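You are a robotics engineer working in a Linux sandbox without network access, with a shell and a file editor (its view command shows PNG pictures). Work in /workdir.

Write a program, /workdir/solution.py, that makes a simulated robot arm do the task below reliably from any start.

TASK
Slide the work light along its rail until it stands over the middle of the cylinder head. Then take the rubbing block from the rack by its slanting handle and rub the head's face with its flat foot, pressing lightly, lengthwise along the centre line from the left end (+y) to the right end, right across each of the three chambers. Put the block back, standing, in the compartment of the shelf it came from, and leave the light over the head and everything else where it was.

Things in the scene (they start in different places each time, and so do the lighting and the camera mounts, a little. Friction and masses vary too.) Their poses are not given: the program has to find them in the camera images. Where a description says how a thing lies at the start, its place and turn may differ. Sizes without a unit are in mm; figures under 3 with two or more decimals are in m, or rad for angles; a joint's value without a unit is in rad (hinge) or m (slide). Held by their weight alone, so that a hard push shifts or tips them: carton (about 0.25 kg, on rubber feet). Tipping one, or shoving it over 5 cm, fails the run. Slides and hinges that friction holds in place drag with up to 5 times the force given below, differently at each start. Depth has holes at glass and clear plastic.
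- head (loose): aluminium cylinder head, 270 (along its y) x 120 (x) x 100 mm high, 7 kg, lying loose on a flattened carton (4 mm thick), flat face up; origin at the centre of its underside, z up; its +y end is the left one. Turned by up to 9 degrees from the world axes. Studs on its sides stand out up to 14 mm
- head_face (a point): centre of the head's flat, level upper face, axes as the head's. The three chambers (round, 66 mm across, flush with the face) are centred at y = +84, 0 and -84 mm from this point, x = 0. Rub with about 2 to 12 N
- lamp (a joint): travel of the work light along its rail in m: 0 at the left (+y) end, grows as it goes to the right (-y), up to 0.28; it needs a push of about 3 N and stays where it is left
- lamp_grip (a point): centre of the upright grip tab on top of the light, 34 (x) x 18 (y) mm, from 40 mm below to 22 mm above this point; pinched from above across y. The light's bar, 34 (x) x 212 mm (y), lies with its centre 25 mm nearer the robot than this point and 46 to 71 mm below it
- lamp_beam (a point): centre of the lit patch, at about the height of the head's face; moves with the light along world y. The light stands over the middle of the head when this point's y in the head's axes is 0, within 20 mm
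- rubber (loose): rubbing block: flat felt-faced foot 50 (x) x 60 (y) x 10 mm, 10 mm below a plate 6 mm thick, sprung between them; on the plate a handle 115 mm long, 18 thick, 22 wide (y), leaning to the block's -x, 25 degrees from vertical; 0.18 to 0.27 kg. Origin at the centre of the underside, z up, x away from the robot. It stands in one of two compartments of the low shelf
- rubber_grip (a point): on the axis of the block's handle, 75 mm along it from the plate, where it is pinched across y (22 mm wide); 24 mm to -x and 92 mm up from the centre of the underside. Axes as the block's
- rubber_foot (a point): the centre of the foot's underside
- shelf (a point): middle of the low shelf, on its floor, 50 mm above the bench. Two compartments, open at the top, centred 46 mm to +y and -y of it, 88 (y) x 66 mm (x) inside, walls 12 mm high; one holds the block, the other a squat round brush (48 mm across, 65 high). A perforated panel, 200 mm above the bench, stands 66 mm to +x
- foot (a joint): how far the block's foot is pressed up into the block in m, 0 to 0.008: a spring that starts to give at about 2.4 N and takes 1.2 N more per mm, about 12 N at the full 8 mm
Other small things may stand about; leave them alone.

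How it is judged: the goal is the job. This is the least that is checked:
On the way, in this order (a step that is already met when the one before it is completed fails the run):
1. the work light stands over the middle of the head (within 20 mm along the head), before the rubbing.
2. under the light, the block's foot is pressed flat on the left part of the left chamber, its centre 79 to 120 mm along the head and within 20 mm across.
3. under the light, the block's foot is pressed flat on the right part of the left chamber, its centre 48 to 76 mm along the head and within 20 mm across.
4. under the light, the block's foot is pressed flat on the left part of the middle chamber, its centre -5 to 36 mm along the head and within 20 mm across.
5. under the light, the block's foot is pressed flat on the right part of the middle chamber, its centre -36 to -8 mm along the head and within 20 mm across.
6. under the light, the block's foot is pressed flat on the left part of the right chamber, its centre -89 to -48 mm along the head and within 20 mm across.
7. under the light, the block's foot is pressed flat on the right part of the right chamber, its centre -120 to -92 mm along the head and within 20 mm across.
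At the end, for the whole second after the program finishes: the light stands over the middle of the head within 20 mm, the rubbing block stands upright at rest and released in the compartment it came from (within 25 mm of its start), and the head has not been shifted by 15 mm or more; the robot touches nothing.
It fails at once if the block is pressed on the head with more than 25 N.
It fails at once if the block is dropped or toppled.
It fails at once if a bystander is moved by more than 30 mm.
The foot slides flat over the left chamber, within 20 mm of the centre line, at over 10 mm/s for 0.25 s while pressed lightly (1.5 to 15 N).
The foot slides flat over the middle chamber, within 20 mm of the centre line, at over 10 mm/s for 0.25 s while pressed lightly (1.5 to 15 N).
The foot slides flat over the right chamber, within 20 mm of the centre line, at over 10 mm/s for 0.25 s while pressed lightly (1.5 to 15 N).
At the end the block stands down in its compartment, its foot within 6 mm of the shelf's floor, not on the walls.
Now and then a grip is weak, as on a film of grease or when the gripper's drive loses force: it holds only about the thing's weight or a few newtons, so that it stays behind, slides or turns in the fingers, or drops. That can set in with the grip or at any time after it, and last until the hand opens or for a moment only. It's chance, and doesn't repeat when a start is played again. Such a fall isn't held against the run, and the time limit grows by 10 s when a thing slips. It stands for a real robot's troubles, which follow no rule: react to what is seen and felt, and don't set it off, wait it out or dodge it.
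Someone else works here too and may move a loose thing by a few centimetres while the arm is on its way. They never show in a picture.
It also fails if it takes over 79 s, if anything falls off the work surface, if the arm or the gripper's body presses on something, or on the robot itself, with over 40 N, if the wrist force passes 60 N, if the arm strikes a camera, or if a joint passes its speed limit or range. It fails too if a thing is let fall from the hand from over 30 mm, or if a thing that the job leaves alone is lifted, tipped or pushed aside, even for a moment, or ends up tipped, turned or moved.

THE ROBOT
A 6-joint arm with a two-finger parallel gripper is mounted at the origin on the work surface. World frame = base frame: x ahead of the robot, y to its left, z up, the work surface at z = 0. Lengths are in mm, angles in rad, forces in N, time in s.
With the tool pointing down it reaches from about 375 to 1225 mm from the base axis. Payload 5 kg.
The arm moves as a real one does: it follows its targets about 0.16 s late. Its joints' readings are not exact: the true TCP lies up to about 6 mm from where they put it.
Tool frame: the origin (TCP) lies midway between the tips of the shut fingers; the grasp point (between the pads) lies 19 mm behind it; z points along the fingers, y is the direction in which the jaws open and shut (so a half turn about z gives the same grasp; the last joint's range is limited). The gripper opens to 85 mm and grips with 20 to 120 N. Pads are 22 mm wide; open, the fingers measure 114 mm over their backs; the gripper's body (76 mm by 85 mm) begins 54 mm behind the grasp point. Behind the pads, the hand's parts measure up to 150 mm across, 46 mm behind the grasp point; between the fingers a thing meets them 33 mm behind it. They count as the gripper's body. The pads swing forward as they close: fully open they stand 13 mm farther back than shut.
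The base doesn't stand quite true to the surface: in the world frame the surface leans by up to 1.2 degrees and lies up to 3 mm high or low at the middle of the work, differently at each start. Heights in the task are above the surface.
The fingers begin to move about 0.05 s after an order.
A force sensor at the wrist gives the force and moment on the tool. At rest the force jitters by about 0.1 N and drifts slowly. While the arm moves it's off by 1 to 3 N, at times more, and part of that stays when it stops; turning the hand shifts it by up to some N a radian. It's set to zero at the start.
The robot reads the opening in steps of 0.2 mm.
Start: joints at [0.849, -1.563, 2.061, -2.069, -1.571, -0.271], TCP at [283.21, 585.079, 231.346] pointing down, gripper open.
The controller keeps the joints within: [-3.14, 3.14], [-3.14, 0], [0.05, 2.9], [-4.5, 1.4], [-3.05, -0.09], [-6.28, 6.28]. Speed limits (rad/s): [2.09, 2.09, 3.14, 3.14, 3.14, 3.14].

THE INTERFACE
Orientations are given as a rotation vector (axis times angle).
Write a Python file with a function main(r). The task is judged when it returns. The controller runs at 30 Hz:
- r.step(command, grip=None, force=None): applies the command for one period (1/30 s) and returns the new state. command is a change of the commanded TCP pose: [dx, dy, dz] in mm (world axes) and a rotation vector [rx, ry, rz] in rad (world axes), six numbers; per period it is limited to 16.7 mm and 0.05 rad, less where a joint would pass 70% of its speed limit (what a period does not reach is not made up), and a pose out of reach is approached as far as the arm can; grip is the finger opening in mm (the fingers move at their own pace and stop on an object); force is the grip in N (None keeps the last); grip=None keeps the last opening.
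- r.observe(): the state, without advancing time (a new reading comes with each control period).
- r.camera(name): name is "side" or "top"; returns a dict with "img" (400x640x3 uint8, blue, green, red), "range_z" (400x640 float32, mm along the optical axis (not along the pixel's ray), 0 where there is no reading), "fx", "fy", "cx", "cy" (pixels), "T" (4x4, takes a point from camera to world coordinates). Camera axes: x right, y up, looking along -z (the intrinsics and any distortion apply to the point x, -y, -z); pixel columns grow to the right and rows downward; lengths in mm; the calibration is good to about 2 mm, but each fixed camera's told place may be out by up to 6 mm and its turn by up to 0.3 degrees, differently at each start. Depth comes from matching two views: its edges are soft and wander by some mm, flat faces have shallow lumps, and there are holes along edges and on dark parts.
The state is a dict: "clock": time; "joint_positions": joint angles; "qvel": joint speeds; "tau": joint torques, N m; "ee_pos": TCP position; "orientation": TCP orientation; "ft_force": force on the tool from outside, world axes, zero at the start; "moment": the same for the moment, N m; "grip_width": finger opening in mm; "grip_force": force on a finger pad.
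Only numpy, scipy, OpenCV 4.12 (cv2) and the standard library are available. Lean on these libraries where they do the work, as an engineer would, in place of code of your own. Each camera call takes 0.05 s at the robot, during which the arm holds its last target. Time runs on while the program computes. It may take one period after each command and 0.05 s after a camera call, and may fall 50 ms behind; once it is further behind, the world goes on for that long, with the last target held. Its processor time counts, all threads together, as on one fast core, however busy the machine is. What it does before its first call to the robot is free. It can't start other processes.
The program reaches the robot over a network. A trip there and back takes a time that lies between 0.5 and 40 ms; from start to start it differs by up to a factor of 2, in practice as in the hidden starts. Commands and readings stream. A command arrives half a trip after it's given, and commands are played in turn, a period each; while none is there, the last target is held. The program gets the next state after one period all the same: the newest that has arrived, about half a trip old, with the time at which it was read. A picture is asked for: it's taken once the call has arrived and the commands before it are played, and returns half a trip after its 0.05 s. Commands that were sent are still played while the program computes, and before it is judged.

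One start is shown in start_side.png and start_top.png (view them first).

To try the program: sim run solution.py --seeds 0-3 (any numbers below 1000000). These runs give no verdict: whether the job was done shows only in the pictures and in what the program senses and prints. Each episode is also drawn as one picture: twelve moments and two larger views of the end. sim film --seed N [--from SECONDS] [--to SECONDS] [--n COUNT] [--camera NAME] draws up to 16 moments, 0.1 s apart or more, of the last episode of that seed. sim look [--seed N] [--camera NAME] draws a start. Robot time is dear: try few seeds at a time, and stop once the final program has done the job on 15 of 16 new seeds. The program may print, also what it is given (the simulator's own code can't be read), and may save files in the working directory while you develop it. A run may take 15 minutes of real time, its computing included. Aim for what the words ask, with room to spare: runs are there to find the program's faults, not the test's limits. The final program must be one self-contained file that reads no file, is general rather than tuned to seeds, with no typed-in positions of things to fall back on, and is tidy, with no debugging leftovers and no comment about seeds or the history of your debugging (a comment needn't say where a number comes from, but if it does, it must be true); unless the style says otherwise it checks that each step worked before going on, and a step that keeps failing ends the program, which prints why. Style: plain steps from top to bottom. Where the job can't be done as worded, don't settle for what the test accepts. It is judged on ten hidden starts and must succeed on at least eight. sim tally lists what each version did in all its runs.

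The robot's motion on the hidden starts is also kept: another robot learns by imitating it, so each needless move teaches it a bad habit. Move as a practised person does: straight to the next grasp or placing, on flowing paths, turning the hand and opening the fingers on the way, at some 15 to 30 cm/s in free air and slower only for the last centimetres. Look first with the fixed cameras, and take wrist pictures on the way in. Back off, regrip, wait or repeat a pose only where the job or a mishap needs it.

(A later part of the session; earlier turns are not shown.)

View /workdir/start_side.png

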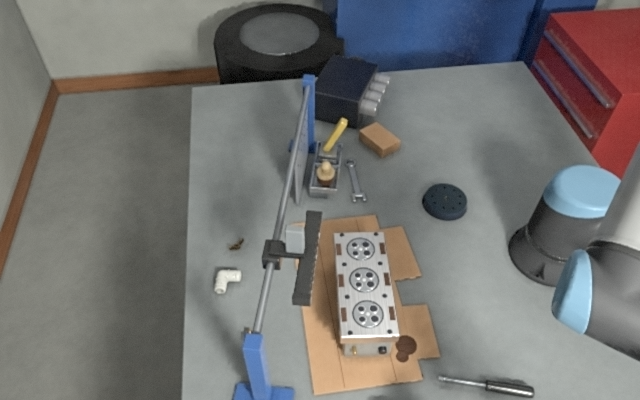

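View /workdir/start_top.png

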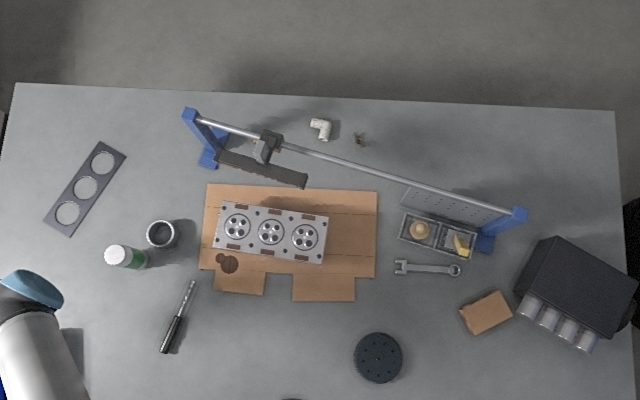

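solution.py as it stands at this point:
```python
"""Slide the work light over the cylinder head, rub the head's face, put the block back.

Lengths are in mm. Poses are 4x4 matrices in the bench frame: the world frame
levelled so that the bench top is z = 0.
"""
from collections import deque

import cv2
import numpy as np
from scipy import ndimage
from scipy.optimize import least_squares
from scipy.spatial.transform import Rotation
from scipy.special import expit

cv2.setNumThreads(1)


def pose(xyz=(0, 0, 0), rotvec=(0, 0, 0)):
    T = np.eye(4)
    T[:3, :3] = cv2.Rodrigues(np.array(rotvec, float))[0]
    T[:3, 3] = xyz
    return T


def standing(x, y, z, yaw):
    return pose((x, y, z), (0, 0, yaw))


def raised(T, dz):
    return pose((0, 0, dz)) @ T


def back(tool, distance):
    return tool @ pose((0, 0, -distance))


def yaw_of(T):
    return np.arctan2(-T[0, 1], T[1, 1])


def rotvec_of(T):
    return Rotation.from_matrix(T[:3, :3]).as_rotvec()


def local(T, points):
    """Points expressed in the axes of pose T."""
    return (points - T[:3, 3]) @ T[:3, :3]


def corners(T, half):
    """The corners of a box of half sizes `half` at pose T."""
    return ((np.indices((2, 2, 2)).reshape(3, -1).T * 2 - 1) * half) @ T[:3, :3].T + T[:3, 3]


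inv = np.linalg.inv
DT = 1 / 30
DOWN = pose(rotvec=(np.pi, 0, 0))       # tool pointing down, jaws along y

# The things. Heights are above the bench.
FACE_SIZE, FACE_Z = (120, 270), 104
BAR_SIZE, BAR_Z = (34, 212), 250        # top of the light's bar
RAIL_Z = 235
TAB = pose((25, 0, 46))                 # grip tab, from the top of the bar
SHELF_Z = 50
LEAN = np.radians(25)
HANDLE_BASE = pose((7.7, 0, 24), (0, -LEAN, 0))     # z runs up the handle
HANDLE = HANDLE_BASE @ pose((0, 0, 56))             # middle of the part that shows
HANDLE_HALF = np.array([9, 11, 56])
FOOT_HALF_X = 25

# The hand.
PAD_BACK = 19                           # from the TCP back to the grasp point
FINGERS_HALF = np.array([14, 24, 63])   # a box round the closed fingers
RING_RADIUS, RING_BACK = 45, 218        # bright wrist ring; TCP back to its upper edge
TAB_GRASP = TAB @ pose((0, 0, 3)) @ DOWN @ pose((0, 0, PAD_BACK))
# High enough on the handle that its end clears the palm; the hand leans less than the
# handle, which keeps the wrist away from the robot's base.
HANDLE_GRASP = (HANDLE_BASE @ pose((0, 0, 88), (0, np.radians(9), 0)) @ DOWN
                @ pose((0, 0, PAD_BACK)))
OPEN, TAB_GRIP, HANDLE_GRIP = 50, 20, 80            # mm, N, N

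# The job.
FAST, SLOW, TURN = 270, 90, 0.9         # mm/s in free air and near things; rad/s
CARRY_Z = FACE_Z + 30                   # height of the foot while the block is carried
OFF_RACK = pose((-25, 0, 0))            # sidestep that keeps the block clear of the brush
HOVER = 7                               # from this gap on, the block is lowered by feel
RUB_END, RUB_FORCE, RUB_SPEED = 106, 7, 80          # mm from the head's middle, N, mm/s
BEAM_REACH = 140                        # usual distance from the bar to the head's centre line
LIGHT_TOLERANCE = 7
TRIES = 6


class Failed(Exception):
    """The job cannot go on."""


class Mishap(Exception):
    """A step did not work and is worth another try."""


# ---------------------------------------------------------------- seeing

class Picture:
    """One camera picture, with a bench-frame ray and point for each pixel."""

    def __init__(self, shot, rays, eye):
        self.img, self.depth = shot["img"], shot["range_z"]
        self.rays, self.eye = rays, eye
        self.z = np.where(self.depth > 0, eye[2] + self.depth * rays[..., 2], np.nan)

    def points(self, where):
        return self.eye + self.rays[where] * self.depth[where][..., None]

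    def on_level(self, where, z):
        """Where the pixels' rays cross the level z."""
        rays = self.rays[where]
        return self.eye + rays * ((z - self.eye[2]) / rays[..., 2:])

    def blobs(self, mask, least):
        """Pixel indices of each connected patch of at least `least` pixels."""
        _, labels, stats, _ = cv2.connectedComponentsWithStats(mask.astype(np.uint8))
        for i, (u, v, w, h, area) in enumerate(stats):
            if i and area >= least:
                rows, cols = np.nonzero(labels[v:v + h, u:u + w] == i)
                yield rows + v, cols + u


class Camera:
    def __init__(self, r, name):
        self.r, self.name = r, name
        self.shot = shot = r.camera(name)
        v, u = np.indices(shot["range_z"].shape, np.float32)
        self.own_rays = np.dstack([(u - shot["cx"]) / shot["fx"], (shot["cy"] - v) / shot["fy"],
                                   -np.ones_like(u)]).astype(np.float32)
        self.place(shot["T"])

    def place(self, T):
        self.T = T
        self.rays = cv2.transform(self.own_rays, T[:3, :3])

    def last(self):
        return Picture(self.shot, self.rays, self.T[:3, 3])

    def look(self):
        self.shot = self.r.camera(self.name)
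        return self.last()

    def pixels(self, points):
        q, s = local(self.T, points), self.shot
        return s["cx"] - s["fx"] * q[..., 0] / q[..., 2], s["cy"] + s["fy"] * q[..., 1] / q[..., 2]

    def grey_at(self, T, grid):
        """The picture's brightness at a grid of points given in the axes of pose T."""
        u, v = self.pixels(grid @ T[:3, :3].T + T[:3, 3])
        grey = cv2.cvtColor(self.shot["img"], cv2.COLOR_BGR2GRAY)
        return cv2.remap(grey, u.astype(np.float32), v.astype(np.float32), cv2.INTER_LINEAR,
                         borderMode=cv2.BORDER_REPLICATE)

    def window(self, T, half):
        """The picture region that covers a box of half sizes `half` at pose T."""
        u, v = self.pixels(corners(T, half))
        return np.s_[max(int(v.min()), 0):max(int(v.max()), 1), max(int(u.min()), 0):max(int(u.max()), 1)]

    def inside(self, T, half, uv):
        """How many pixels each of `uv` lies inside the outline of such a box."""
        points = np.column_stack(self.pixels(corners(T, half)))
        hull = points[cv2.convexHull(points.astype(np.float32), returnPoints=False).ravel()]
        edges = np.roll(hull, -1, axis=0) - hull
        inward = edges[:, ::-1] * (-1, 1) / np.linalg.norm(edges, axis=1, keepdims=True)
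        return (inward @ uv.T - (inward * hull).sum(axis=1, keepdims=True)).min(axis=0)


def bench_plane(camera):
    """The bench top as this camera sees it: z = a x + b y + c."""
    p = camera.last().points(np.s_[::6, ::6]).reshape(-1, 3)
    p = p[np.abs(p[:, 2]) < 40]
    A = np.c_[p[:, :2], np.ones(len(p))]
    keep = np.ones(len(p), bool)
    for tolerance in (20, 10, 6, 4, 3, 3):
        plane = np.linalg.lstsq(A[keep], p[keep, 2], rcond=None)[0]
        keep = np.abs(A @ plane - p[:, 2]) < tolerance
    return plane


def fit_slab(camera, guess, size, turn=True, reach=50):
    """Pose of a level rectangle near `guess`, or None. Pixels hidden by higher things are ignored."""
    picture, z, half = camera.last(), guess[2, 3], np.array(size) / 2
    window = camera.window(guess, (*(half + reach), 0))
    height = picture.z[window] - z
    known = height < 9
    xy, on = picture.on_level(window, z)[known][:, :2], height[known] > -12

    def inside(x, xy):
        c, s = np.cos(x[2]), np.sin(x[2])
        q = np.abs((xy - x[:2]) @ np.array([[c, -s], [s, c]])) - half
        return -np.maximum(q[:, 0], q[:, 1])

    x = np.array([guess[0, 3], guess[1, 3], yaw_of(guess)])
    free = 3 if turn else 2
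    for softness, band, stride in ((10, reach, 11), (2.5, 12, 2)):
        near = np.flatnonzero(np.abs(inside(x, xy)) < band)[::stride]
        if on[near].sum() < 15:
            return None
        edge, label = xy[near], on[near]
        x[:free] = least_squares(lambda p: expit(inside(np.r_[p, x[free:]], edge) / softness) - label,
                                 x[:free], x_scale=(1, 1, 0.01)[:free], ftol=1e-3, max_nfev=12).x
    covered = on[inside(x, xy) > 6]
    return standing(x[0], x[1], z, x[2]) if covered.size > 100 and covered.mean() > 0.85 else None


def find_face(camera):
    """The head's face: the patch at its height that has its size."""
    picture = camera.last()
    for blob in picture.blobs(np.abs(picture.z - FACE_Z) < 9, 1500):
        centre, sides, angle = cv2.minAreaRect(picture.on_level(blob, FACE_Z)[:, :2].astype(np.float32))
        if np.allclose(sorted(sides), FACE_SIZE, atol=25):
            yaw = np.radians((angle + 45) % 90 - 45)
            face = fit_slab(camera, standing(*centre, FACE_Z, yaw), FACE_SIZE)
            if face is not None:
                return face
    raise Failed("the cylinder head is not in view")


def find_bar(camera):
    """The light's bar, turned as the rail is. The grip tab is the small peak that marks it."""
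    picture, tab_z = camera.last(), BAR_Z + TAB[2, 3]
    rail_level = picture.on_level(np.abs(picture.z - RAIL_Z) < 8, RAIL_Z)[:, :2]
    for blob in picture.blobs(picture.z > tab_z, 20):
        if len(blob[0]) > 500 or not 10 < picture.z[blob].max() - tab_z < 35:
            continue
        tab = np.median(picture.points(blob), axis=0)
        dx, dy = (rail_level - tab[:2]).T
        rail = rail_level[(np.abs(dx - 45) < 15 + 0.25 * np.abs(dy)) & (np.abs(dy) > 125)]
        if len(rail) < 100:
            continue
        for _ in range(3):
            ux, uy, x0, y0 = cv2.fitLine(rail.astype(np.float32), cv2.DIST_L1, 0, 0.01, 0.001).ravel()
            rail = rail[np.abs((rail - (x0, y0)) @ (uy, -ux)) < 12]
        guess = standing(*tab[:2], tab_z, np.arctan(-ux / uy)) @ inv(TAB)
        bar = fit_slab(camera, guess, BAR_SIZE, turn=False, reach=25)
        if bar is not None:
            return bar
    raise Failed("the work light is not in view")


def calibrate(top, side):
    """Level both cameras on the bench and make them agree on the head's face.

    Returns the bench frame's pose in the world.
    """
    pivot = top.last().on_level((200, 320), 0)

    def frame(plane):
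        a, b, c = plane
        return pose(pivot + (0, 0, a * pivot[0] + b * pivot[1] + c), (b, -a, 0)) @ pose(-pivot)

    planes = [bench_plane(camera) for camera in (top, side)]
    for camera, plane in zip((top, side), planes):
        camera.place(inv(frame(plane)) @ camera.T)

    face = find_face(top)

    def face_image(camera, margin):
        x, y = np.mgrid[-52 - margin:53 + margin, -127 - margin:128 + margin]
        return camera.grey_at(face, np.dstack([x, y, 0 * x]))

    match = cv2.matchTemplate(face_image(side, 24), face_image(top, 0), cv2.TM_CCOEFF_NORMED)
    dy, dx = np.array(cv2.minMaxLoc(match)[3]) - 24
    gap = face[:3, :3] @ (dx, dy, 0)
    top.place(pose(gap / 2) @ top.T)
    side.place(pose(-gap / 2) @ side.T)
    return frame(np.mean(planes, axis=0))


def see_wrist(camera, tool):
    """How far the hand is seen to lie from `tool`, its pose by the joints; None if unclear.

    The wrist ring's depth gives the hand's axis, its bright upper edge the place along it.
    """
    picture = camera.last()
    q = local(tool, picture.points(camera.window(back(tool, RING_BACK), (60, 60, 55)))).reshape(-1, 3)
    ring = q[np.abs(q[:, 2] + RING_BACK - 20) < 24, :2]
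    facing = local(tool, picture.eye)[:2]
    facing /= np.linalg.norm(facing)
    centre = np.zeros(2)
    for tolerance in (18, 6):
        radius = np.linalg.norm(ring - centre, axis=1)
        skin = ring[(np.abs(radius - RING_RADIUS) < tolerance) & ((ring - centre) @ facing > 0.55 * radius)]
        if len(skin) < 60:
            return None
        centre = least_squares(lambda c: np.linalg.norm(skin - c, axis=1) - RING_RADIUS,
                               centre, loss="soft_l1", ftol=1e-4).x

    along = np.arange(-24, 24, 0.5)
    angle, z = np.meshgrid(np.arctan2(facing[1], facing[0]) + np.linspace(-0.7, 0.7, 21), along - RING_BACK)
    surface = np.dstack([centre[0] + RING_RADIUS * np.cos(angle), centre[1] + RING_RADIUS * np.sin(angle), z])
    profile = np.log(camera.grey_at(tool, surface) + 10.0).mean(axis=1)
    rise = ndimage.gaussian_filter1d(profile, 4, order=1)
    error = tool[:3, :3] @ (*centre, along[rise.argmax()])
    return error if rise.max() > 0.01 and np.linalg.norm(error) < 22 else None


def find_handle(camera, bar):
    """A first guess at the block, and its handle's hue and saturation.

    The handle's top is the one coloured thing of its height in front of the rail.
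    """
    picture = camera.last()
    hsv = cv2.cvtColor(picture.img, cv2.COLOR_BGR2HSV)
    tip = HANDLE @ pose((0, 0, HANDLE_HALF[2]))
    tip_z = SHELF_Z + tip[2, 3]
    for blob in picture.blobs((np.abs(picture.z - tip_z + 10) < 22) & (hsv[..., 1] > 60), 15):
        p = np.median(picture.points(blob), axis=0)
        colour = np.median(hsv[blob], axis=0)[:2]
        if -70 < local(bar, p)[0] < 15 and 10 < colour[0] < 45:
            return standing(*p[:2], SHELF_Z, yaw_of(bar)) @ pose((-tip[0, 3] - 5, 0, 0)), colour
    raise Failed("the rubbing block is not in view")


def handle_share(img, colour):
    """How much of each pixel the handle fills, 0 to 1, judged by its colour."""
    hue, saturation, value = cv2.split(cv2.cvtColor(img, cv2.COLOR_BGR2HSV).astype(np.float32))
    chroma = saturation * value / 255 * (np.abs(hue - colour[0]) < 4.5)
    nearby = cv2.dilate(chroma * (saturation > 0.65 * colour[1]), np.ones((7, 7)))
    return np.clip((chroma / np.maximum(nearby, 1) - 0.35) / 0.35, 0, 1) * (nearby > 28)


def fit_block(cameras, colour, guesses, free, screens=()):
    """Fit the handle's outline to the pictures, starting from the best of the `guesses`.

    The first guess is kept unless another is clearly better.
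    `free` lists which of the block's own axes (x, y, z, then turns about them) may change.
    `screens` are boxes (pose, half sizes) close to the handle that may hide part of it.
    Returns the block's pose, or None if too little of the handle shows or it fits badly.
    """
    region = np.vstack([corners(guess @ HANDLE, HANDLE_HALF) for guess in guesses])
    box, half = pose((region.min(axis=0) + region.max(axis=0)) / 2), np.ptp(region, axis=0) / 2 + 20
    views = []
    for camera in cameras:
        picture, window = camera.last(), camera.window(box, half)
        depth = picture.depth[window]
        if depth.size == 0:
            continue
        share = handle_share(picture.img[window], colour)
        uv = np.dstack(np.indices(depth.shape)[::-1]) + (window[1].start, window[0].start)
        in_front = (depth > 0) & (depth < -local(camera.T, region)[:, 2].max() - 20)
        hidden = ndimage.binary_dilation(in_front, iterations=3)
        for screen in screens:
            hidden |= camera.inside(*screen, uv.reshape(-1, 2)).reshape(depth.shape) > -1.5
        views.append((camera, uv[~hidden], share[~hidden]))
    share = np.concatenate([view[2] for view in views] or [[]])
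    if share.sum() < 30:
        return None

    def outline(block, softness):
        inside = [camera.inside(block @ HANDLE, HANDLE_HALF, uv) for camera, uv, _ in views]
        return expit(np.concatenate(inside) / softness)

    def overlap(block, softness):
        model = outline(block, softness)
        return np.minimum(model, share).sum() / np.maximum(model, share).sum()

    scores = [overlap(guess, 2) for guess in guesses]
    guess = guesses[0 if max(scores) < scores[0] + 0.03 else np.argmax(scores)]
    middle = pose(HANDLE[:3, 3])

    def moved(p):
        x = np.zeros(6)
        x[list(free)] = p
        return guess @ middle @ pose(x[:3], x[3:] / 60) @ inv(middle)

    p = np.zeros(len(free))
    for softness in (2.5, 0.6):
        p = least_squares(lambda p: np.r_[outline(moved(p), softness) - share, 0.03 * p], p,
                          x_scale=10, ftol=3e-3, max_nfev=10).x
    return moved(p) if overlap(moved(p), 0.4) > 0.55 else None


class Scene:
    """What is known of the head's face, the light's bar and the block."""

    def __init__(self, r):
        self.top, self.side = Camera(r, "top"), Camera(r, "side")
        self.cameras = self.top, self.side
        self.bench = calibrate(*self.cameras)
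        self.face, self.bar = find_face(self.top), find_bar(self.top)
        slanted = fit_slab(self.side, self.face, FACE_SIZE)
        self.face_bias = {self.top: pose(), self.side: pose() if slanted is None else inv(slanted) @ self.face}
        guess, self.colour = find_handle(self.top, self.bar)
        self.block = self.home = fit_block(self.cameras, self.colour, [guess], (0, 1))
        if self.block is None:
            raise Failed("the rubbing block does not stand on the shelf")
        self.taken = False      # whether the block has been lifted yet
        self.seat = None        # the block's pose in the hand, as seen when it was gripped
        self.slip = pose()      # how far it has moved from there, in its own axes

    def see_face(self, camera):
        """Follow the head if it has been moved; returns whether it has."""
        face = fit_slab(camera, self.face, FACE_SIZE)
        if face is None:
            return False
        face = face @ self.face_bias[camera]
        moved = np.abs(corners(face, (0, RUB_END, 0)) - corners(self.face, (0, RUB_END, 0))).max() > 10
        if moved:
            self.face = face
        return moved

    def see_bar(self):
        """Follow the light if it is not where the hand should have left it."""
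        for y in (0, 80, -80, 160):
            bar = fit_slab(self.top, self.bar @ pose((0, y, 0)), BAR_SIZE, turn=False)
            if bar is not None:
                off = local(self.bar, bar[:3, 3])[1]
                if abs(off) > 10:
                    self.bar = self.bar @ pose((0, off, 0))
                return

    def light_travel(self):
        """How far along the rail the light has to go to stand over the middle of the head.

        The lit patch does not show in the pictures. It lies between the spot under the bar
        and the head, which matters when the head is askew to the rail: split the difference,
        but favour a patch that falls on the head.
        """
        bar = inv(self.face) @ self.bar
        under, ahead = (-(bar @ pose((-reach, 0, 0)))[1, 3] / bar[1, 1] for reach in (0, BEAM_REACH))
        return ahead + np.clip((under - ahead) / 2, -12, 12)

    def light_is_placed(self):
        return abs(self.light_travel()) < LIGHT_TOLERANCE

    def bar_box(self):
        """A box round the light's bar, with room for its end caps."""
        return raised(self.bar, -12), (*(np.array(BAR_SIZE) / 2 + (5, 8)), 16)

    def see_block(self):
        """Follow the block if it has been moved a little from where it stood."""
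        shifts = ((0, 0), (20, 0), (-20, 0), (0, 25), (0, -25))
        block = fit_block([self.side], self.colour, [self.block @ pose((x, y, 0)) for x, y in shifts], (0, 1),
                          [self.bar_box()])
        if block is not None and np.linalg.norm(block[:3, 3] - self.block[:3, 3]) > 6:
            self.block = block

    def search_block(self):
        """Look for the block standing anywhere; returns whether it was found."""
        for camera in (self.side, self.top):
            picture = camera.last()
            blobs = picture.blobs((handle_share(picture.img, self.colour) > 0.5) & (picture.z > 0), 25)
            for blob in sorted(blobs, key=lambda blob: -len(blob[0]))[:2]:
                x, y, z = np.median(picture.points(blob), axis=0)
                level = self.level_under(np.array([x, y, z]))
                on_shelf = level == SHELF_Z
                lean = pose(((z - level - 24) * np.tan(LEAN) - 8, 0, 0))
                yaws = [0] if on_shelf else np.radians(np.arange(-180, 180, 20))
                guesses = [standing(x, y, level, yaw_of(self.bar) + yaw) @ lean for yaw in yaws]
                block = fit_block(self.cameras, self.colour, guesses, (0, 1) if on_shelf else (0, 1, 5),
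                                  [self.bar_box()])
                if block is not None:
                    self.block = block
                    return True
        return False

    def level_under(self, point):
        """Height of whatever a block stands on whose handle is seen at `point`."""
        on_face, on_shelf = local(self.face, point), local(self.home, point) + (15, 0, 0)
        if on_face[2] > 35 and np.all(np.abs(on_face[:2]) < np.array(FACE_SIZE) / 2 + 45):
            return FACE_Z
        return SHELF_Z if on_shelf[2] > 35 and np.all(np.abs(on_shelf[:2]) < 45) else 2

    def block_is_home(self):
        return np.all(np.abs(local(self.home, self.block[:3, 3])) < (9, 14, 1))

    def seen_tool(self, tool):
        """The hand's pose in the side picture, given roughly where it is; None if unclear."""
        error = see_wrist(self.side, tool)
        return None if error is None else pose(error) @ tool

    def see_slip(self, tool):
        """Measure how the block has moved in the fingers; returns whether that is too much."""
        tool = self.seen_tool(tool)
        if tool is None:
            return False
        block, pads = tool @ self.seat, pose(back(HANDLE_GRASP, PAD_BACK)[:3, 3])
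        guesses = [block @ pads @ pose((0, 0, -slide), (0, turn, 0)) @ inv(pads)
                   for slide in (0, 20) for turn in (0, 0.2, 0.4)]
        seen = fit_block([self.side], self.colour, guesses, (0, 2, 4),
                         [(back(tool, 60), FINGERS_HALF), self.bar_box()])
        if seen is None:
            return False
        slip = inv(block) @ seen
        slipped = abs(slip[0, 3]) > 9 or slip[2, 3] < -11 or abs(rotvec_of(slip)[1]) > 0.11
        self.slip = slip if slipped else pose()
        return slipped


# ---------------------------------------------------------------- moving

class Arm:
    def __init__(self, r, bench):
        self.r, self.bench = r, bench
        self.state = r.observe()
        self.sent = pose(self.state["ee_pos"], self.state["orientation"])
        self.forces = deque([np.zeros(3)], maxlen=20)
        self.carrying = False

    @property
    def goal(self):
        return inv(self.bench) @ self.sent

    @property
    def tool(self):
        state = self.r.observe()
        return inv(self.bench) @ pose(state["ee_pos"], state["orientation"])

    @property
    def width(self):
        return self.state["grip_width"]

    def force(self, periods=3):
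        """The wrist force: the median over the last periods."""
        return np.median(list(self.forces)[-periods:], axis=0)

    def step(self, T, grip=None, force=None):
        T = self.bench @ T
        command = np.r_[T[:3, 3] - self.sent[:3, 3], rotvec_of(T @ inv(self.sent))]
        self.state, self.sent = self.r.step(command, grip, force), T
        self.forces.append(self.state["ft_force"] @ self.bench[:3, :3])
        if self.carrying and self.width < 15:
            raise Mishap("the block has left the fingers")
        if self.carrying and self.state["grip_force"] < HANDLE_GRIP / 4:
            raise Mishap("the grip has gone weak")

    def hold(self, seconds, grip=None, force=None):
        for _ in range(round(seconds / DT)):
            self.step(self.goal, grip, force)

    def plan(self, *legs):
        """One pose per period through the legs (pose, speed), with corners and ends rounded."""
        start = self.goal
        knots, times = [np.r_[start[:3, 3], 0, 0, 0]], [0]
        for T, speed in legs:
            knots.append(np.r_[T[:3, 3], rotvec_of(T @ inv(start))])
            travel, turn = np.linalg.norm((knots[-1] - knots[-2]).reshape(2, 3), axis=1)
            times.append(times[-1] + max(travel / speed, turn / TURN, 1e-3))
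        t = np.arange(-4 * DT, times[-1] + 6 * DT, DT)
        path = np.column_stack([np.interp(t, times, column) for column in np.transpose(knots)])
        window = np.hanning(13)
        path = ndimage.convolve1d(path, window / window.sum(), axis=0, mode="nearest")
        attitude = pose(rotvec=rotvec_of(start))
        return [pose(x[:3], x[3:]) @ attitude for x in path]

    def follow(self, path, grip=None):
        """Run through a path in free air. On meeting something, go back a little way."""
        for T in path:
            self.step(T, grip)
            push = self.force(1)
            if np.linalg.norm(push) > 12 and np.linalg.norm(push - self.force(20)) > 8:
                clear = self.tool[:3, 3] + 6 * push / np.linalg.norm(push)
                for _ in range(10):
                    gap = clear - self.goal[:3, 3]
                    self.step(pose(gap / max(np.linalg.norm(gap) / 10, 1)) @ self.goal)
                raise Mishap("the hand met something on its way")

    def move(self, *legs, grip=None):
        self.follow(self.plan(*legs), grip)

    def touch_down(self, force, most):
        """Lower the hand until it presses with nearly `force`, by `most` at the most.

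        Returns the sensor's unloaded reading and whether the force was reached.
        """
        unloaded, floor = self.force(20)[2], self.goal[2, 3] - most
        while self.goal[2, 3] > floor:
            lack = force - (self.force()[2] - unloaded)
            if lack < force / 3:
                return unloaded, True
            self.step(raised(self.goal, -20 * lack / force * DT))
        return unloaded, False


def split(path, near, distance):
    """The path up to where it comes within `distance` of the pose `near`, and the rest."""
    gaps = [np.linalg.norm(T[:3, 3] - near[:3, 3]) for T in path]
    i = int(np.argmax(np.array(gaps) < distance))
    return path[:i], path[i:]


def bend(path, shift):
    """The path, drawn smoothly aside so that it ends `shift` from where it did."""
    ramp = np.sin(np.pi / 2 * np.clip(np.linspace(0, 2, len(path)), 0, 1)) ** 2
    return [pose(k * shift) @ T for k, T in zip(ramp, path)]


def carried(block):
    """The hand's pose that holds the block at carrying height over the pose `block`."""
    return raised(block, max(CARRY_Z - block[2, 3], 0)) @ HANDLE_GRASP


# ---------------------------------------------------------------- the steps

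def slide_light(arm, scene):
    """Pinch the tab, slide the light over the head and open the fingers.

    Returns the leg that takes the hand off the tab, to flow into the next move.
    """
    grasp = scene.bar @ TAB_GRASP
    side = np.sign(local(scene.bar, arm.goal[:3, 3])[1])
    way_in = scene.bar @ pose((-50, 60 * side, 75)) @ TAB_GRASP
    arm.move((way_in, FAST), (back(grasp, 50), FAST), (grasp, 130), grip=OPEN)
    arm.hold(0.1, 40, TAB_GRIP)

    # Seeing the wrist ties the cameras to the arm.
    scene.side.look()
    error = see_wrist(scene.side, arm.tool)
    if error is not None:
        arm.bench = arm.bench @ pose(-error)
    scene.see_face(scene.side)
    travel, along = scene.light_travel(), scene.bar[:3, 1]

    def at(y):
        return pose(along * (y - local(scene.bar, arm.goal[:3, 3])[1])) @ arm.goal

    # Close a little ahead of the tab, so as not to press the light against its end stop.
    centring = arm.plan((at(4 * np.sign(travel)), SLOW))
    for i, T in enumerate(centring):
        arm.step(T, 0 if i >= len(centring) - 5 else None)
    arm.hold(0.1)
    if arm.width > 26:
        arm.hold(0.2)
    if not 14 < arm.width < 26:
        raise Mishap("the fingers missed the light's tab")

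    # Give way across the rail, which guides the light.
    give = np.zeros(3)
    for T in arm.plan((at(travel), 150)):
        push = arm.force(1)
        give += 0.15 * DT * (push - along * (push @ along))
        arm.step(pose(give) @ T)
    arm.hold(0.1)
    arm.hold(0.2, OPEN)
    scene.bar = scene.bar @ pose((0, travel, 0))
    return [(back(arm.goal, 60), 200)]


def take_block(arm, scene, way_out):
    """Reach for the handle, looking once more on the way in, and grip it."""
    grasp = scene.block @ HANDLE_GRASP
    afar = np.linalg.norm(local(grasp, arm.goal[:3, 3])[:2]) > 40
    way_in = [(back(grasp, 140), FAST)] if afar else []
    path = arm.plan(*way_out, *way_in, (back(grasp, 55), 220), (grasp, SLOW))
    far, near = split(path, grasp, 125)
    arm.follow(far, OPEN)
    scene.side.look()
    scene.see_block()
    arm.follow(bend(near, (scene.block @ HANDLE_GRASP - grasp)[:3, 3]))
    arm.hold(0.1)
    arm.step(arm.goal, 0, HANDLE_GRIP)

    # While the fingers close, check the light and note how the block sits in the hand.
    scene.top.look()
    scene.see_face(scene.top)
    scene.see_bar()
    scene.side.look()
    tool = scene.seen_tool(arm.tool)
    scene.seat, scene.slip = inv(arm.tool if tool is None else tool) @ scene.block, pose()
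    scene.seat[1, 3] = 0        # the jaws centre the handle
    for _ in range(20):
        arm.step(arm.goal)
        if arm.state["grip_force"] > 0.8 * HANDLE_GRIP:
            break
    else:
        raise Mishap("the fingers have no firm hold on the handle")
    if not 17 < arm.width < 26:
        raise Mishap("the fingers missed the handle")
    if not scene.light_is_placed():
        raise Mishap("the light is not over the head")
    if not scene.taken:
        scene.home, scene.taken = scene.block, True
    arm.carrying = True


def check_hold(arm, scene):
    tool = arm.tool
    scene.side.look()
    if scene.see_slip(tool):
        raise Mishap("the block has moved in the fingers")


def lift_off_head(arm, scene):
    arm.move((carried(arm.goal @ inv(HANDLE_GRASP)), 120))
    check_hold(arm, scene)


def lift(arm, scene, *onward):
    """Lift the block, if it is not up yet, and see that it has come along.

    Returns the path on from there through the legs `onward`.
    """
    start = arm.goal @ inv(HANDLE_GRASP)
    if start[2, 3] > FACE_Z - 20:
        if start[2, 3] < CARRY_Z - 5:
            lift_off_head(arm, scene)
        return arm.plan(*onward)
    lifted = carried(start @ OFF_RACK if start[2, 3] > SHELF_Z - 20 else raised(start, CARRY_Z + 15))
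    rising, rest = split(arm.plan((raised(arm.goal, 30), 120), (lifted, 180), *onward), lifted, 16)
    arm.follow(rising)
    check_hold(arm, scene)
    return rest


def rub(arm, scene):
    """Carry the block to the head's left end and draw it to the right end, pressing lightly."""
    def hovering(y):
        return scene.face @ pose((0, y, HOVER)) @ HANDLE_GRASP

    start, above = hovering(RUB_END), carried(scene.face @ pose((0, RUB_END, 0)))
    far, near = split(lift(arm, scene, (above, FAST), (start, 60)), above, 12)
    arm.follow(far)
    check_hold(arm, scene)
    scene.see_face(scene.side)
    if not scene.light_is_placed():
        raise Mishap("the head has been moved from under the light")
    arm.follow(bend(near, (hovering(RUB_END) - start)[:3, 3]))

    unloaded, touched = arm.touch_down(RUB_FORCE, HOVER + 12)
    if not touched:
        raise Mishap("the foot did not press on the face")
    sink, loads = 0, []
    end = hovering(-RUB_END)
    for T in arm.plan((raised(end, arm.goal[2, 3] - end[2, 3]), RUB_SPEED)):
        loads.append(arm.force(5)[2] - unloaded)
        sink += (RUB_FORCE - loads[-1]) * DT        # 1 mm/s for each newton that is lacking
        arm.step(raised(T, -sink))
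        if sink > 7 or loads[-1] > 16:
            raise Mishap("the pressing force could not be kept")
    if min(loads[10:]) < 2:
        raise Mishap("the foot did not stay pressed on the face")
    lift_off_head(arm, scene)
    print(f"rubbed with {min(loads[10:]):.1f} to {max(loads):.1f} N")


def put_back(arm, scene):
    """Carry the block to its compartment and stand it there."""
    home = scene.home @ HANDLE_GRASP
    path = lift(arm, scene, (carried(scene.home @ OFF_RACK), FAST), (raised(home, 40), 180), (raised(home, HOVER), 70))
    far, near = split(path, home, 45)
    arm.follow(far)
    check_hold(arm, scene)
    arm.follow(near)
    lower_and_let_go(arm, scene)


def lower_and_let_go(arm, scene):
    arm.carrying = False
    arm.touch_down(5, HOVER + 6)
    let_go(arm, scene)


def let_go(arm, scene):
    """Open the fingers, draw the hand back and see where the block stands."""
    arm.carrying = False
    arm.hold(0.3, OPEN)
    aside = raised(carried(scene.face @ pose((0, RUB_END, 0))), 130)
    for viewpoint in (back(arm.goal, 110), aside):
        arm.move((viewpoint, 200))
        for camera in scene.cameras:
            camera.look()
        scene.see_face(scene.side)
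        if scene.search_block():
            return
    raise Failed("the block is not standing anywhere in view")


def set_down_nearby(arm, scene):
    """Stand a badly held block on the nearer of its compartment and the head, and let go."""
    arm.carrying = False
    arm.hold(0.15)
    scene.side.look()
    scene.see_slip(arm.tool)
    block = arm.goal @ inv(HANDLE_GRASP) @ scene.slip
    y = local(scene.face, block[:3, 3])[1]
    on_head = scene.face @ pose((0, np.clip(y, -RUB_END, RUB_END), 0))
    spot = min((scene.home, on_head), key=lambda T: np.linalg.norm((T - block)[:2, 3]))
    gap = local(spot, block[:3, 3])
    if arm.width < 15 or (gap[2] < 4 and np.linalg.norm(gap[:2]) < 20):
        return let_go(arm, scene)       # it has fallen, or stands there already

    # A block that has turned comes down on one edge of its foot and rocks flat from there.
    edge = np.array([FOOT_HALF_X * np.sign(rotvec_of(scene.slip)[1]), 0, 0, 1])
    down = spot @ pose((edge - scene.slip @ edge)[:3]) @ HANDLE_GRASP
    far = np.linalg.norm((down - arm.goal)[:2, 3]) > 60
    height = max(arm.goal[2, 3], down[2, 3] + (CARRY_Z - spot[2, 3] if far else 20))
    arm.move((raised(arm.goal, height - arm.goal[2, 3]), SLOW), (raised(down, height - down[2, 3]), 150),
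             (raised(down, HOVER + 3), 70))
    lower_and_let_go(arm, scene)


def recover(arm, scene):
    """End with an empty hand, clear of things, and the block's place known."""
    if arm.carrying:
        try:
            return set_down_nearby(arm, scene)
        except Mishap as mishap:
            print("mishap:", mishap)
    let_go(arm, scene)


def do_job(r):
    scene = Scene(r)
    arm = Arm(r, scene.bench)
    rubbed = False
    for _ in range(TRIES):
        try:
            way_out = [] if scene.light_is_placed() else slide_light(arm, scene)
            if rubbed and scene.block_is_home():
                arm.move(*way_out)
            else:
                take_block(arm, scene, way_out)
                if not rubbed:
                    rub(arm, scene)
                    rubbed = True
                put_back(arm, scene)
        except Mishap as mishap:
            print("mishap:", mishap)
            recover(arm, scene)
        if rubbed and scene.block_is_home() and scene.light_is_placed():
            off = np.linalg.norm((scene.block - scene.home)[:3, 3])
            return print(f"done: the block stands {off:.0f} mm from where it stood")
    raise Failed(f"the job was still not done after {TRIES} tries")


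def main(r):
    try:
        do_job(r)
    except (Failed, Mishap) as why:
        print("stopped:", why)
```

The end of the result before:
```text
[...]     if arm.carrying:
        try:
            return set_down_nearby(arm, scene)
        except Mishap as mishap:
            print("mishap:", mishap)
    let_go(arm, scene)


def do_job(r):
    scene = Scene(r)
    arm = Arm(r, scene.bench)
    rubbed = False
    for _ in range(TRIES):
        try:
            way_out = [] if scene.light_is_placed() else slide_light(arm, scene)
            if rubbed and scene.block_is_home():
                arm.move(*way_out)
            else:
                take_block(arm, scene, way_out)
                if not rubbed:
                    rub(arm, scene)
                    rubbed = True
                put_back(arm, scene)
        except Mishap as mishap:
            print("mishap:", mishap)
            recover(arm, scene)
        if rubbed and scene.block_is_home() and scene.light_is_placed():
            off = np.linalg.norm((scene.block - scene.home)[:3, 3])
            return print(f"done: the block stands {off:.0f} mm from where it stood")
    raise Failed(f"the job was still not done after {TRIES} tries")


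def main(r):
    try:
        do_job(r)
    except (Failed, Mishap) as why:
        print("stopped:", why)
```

```bash
cd /workdir; python3 - <<'E'
s=open('solution.py').read()
def rep(a,b):
    global s
    assert s.count(a)==1,a
    s=s.replace(a,b)
rep('''    ramp = np.sin(np.pi / 2 * np.clip(np.linspace(0, 2, len(path)), 0, 1)) ** 2
''','''    periods = max(len(path) // 2, int(np.linalg.norm(shift) / 3), 1)
    path = path + path[-1:] * (periods + 1 - len(path))
    ramp = np.sin(np.pi / 2 * np.minimum(np.arange(len(path)) / periods, 1)) ** 2
''')
rep('''self.r.camera(self.name)
        return self.last()
''','''self.r.camera(self.name)
''')
rep('''        return let_go(arm, scene)       # it has fallen, or stands there already
''','''        let_go(arm, scene)      # it has fallen, or stands there already
        return
''')
rep('''            return set_down_nearby(arm, scene)
''','''            set_down_nearby(arm, scene)
            return
''')
rep('''            return print(f"done: the block stands {off:.0f} mm from where it stood")
''','''            print(f"done: the block stands {off:.0f} mm from where it stood")
            return
''')
rep('''    path = lift(arm, scene, (carried(scene.home @ OFF_RACK), FAST), (raised(home, 40), 180), (raised(home, HOVER), 70))
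''','''    path = lift(arm, scene, (carried(scene.home @ OFF_RACK), FAST),
                (raised(home, 40), 180), (raised(home, HOVER), 70))
''')
rep('''def check_hold(arm, scene):
''','''def check_hold(arm, scene):
    """Look whether the block still sits in the fingers as it did."""
''')
rep('''def lift_off_head(arm, scene):
''','''def lift_off_head(arm, scene):
    """Lift straight up, so that a block that stays behind is not dragged off the head."""
''')
rep('''def lower_and_let_go(arm, scene):
''','''def lower_and_let_go(arm, scene):
    """Lower the block the last millimetres, until its weight is off the hand, and let go."""
''')
rep('''def do_job(r):
''','''def do_job(r):
    """The steps in order. After a mishap, go on from the first that is not yet done."""
''')
rep('''class Arm:
''','''class Arm:
    """The arm, commanded in the bench frame. While `carrying`, a failing grip raises a Mishap."""

''')
rep('''class Camera:
''','''class Camera:
    """A fixed camera and its latest picture."""

''')
open('solution.py','w').write(s)
E
sim run solution.py --seeds 100-107
```

```text
seed 100: ran (21.96 s)
  peaks (forces smoothed over 0.04 s; joint_speed as a share of its limit): {'wrist_N': 10.98, 'joint_speed': 0.34}
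  printed:
    rubbed with 6.6 to 8.2 N
    done: the block stands 1 mm from where it stood
seed 101: ran (21.87 s)
  peaks (forces smoothed over 0.04 s; joint_speed as a share of its limit): {'wrist_N': 9.0, 'joint_speed': 0.35}
  printed:
    rubbed with 6.4 to 8.4 N
    done: the block stands 1 mm from where it stood
seed 102: ran (20.91 s)
  peaks (forces smoothed over 0.04 s; joint_speed as a share of its limit): {'wrist_N': 9.99, 'joint_speed': 0.32}
  printed:
    rubbed with 6.5 to 8.1 N
    done: the block stands 2 mm from where it stood
seed 103: ran (22.01 s)
  peaks (forces smoothed over 0.04 s; joint_speed as a share of its limit): {'wrist_N': 6.88, 'joint_speed': 0.33}
  printed:
    rubbed with 7.2 to 8.9 N
    done: the block stands 2 mm from where it stood
seed 104: ran (22.04 s)
  peaks (forces smoothed over 0.04 s; joint_speed as a share of its limit): {'wrist_N': 9.22, 'joint_speed': 0.32}
  printed:
    rubbed with 6.6 to 8.1 N
    done: the block stands 0 mm from where it stood
seed 105: ran (21.07 s)
  peaks (forces smoothed over 0.04 s; joint_speed as a share of its limit): {'wrist_N': 13.5, 'joint_speed': 0.29}
  printed:
    rubbed with 6.9 to 8.6 N
    done: the block stands 2 mm from where it stood
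seed 106: ran (22.12 s)
  peaks (forces smoothed over 0.04 s; joint_speed as a share of its limit): {'wrist_N': 14.88, 'joint_speed': 0.33}
  printed:
    rubbed with 6.5 to 8.4 N
    done: the block stands 1 mm from where it stood
seed 107: ran (21.67 s)
  peaks (forces smoothed over 0.04 s; joint_speed as a share of its limit): {'wrist_N': 9.29, 'joint_speed': 0.33}
  printed:
    rubbed with 6.5 to 8.1 N
    done: the block stands 2 mm from where it stood
seed 100 drawn, picture: /workdir/pics/film_43_100.png
seed 101 drawn, picture: /workdir/pics/film_43_101.png
seed 102 drawn, picture: /workdir/pics/film_43_102.png
seed 103 drawn, picture: /workdir/pics/film_43_103.png
seed 104 drawn, picture: /workdir/pics/film_43_104.png
seed 105 drawn, picture: /workdir/pics/film_43_105.png
seed 106 drawn, picture: /workdir/pics/film_43_106.png
seed 107 drawn, picture: /workdir/pics/film_43_107.png
8 run
```

```bash
cd /workdir; sim run solution.py --seeds 108-115 | grep -v drawn; sim tally; python3 - <<'E'
import cv2,glob,numpy as np
fs=sorted(glob.glob('pics/film_*_1[01][0-9].png'),key=lambda f:f[-7:])
ims=[cv2.imread(f)[760:1040,80:540] for f in fs];print(len(ims))
cv2.imwrite('a.png',np.vstack([np.hstack(ims[i:i+4]) for i in range(0,16,4)]))
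E
```

View /workdir/a.png

```text
seed 108: ran (21.07 s)
  peaks (forces smoothed over 0.04 s; joint_speed as a share of its limit): {'wrist_N': 7.83, 'joint_speed': 0.34}
  printed:
    rubbed with 6.8 to 8.1 N
    done: the block stands 0 mm from where it stood
seed 109: ran (22.22 s)
  peaks (forces smoothed over 0.04 s; joint_speed as a share of its limit): {'wrist_N': 11.15, 'joint_speed': 0.35}
  printed:
    rubbed with 6.6 to 8.4 N
    done: the block stands 1 mm from where it stood
seed 110: ran (20.98 s)
  peaks (forces smoothed over 0.04 s; joint_speed as a share of its limit): {'wrist_N': 11.67, 'joint_speed': 0.31}
  printed:
    rubbed with 6.5 to 8.3 N
    done: the block stands 2 mm from where it stood
seed 111: ran (22.07 s)
  peaks (forces smoothed over 0.04 s; joint_speed as a share of its limit): {'wrist_N': 7.32, 'joint_speed': 0.32}
  printed:
    rubbed with 6.9 to 8.4 N
    done: the block stands 4 mm from where it stood
seed 112: ran (21.0 s)
  peaks (forces smoothed over 0.04 s; joint_speed as a share of its limit): {'wrist_N': 9.58, 'joint_speed': 0.34}
  printed:
    rubbed with 6.8 to 7.9 N
    done: the block stands 0 mm from where it stood
seed 113: ran (22.43 s)
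  peaks (forces smoothed over 0.04 s; joint_speed as a share of its limit): {'wrist_N': 6.51, 'joint_speed': 0.37}
  printed:
    rubbed with 6.8 to 8.2 N
    done: the block stands 2 mm from where it stood
seed 114: ran (21.96 s)
  peaks (forces smoothed over 0.04 s; joint_speed as a share of its limit): {'wrist_N': 6.75, 'joint_speed': 0.3}
  printed:
    rubbed with 6.6 to 8.3 N
    done: the block stands 1 mm from where it stood
seed 115: ran (20.84 s)
  peaks (forces smoothed over 0.04 s; joint_speed as a share of its limit): {'wrist_N': 12.04, 'joint_speed': 0.29}
  printed:
    rubbed with 6.6 to 8.6 N
    done: the block stands 0 mm from where it stood
8 run
version 1, cap.py: 8 runs, on seeds 0-7; peak wrist force 0 N, highest fall 0 mm, largest shift of a thing to be left alone 0 mm
version 2, exp1.py: 1 runs, on seeds 2; peak wrist force 12 N, highest fall 0 mm, largest shift of a thing to be left alone 0 mm
version 3, exp2.py: 1 runs, on seeds 1; peak wrist force 41 N, highest fall 0 mm, largest shift of a thing to be left alone 0 mm
version 4, dev.py: 4 runs, on seeds 0-3; peak wrist force 60 N, highest fall 0 mm, largest shift of a thing to be left alone 4 mm
version 5, dev.py: 3 runs, on seeds 0,4-5; peak wrist force 12 N, highest fall 2 mm, largest shift of a thing to be left alone 293 mm
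version 6, dev.py: 8 runs, on seeds 5-12; peak wrist force 14 N, highest fall 0 mm, largest shift of a thing to be left alone 3 mm
version 7, dev.py: 4 runs, on seeds 0-3; peak wrist force 31 N, highest fall 110 mm, largest shift of a thing to be left alone 5 mm
version 8, dev.py: 4 runs, on seeds 0-3; peak wrist force 10 N, highest fall 1 mm, largest shift of a thing to be left alone 5 mm
version 9, dev.py: 2 runs, on seeds 1,4; peak wrist force 11 N, highest fall 0 mm, largest shift of a thing to be left alone 4 mm
version 10, solution.py as it stands: 16 runs, on seeds 100-115; peak wrist force 15 N, highest fall 0 mm, largest shift of a thing to be left alone 4 mm
16
```

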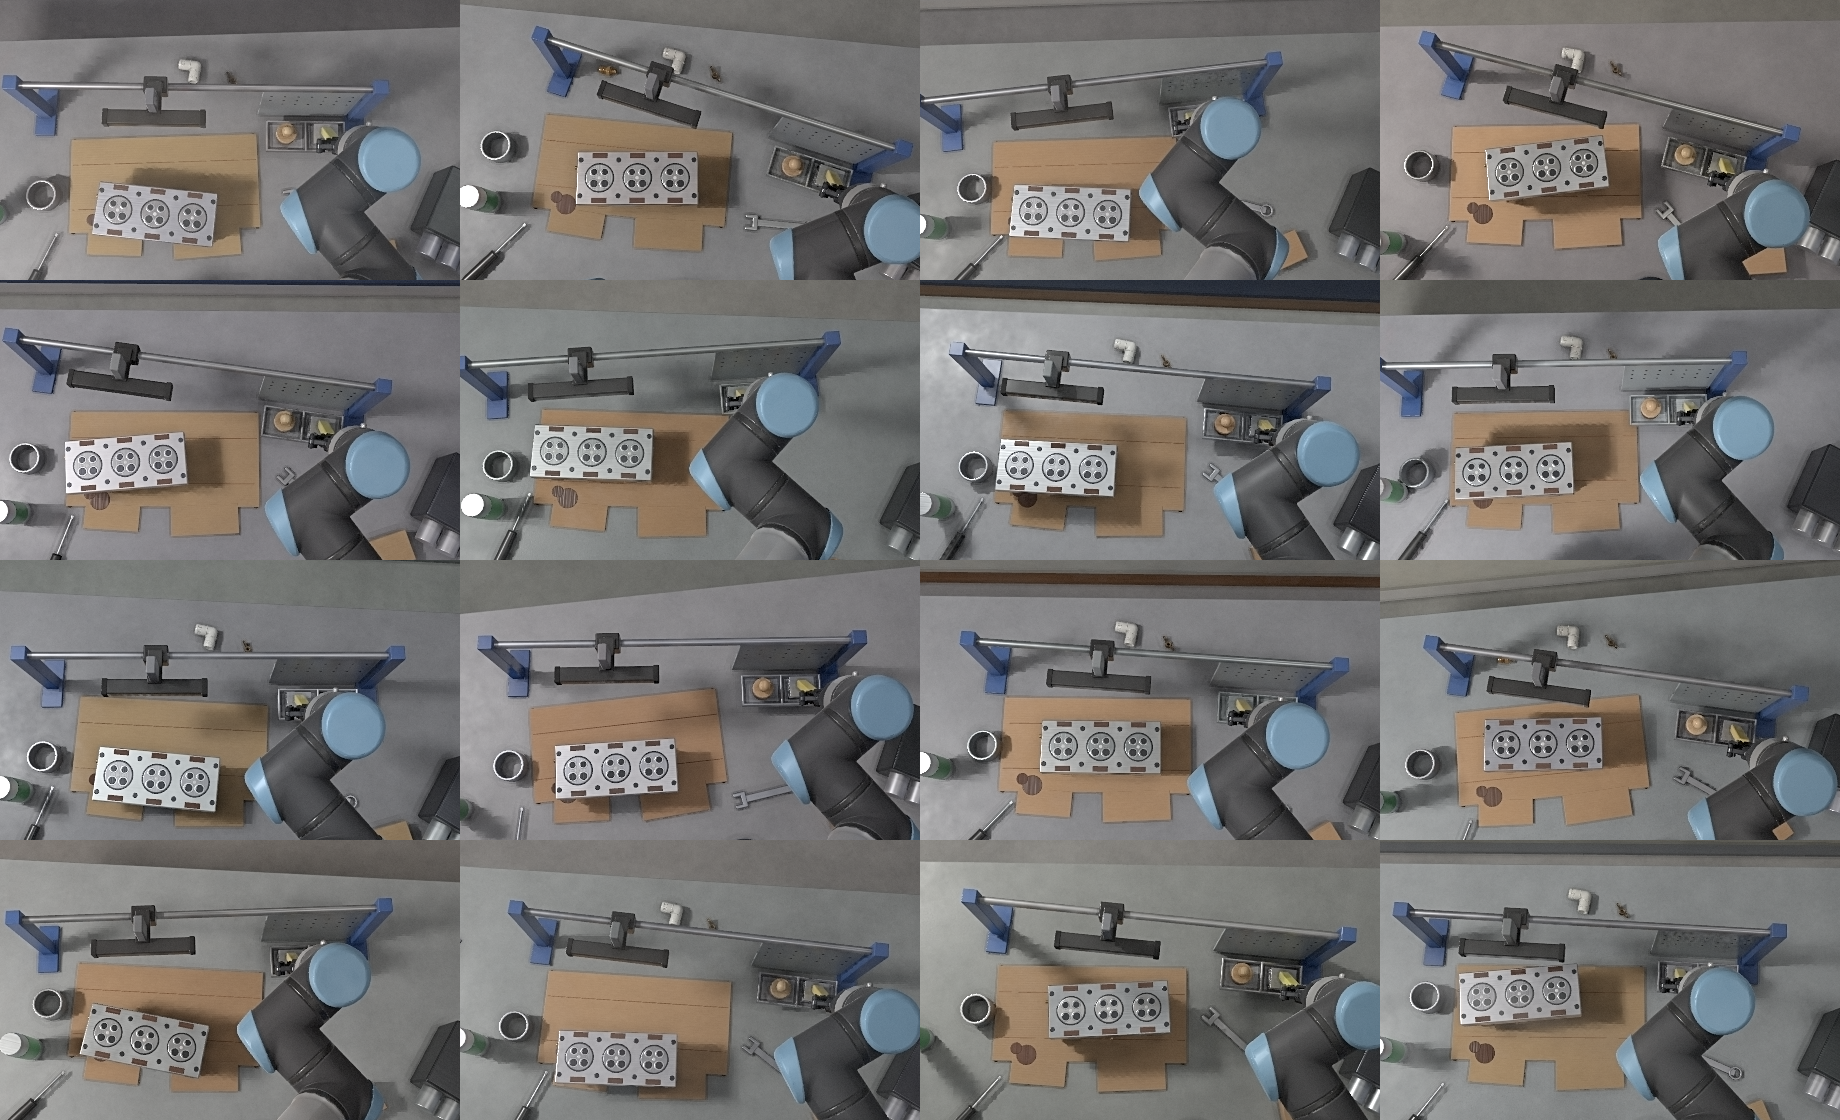

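```bash
cd /workdir; grep -nE "DBG|seed|pickle|open\(|print\(" solution.py; wc -l solution.py; sim tally | tail -1
```

```text
746:    print(f"rubbed with {min(loads[10:]):.1f} to {max(loads):.1f} N")
815:            print("mishap:", mishap)
836:            print("mishap:", mishap)
840:            print(f"done: the block stands {off:.0f} mm from where it stood")
849:        print("stopped:", why)
849 solution.py
version 10, solution.py as it stands: 16 runs, on seeds 100-115; peak wrist force 15 N, highest fall 0 mm, largest shift of a thing to be left alone 4 mm
```

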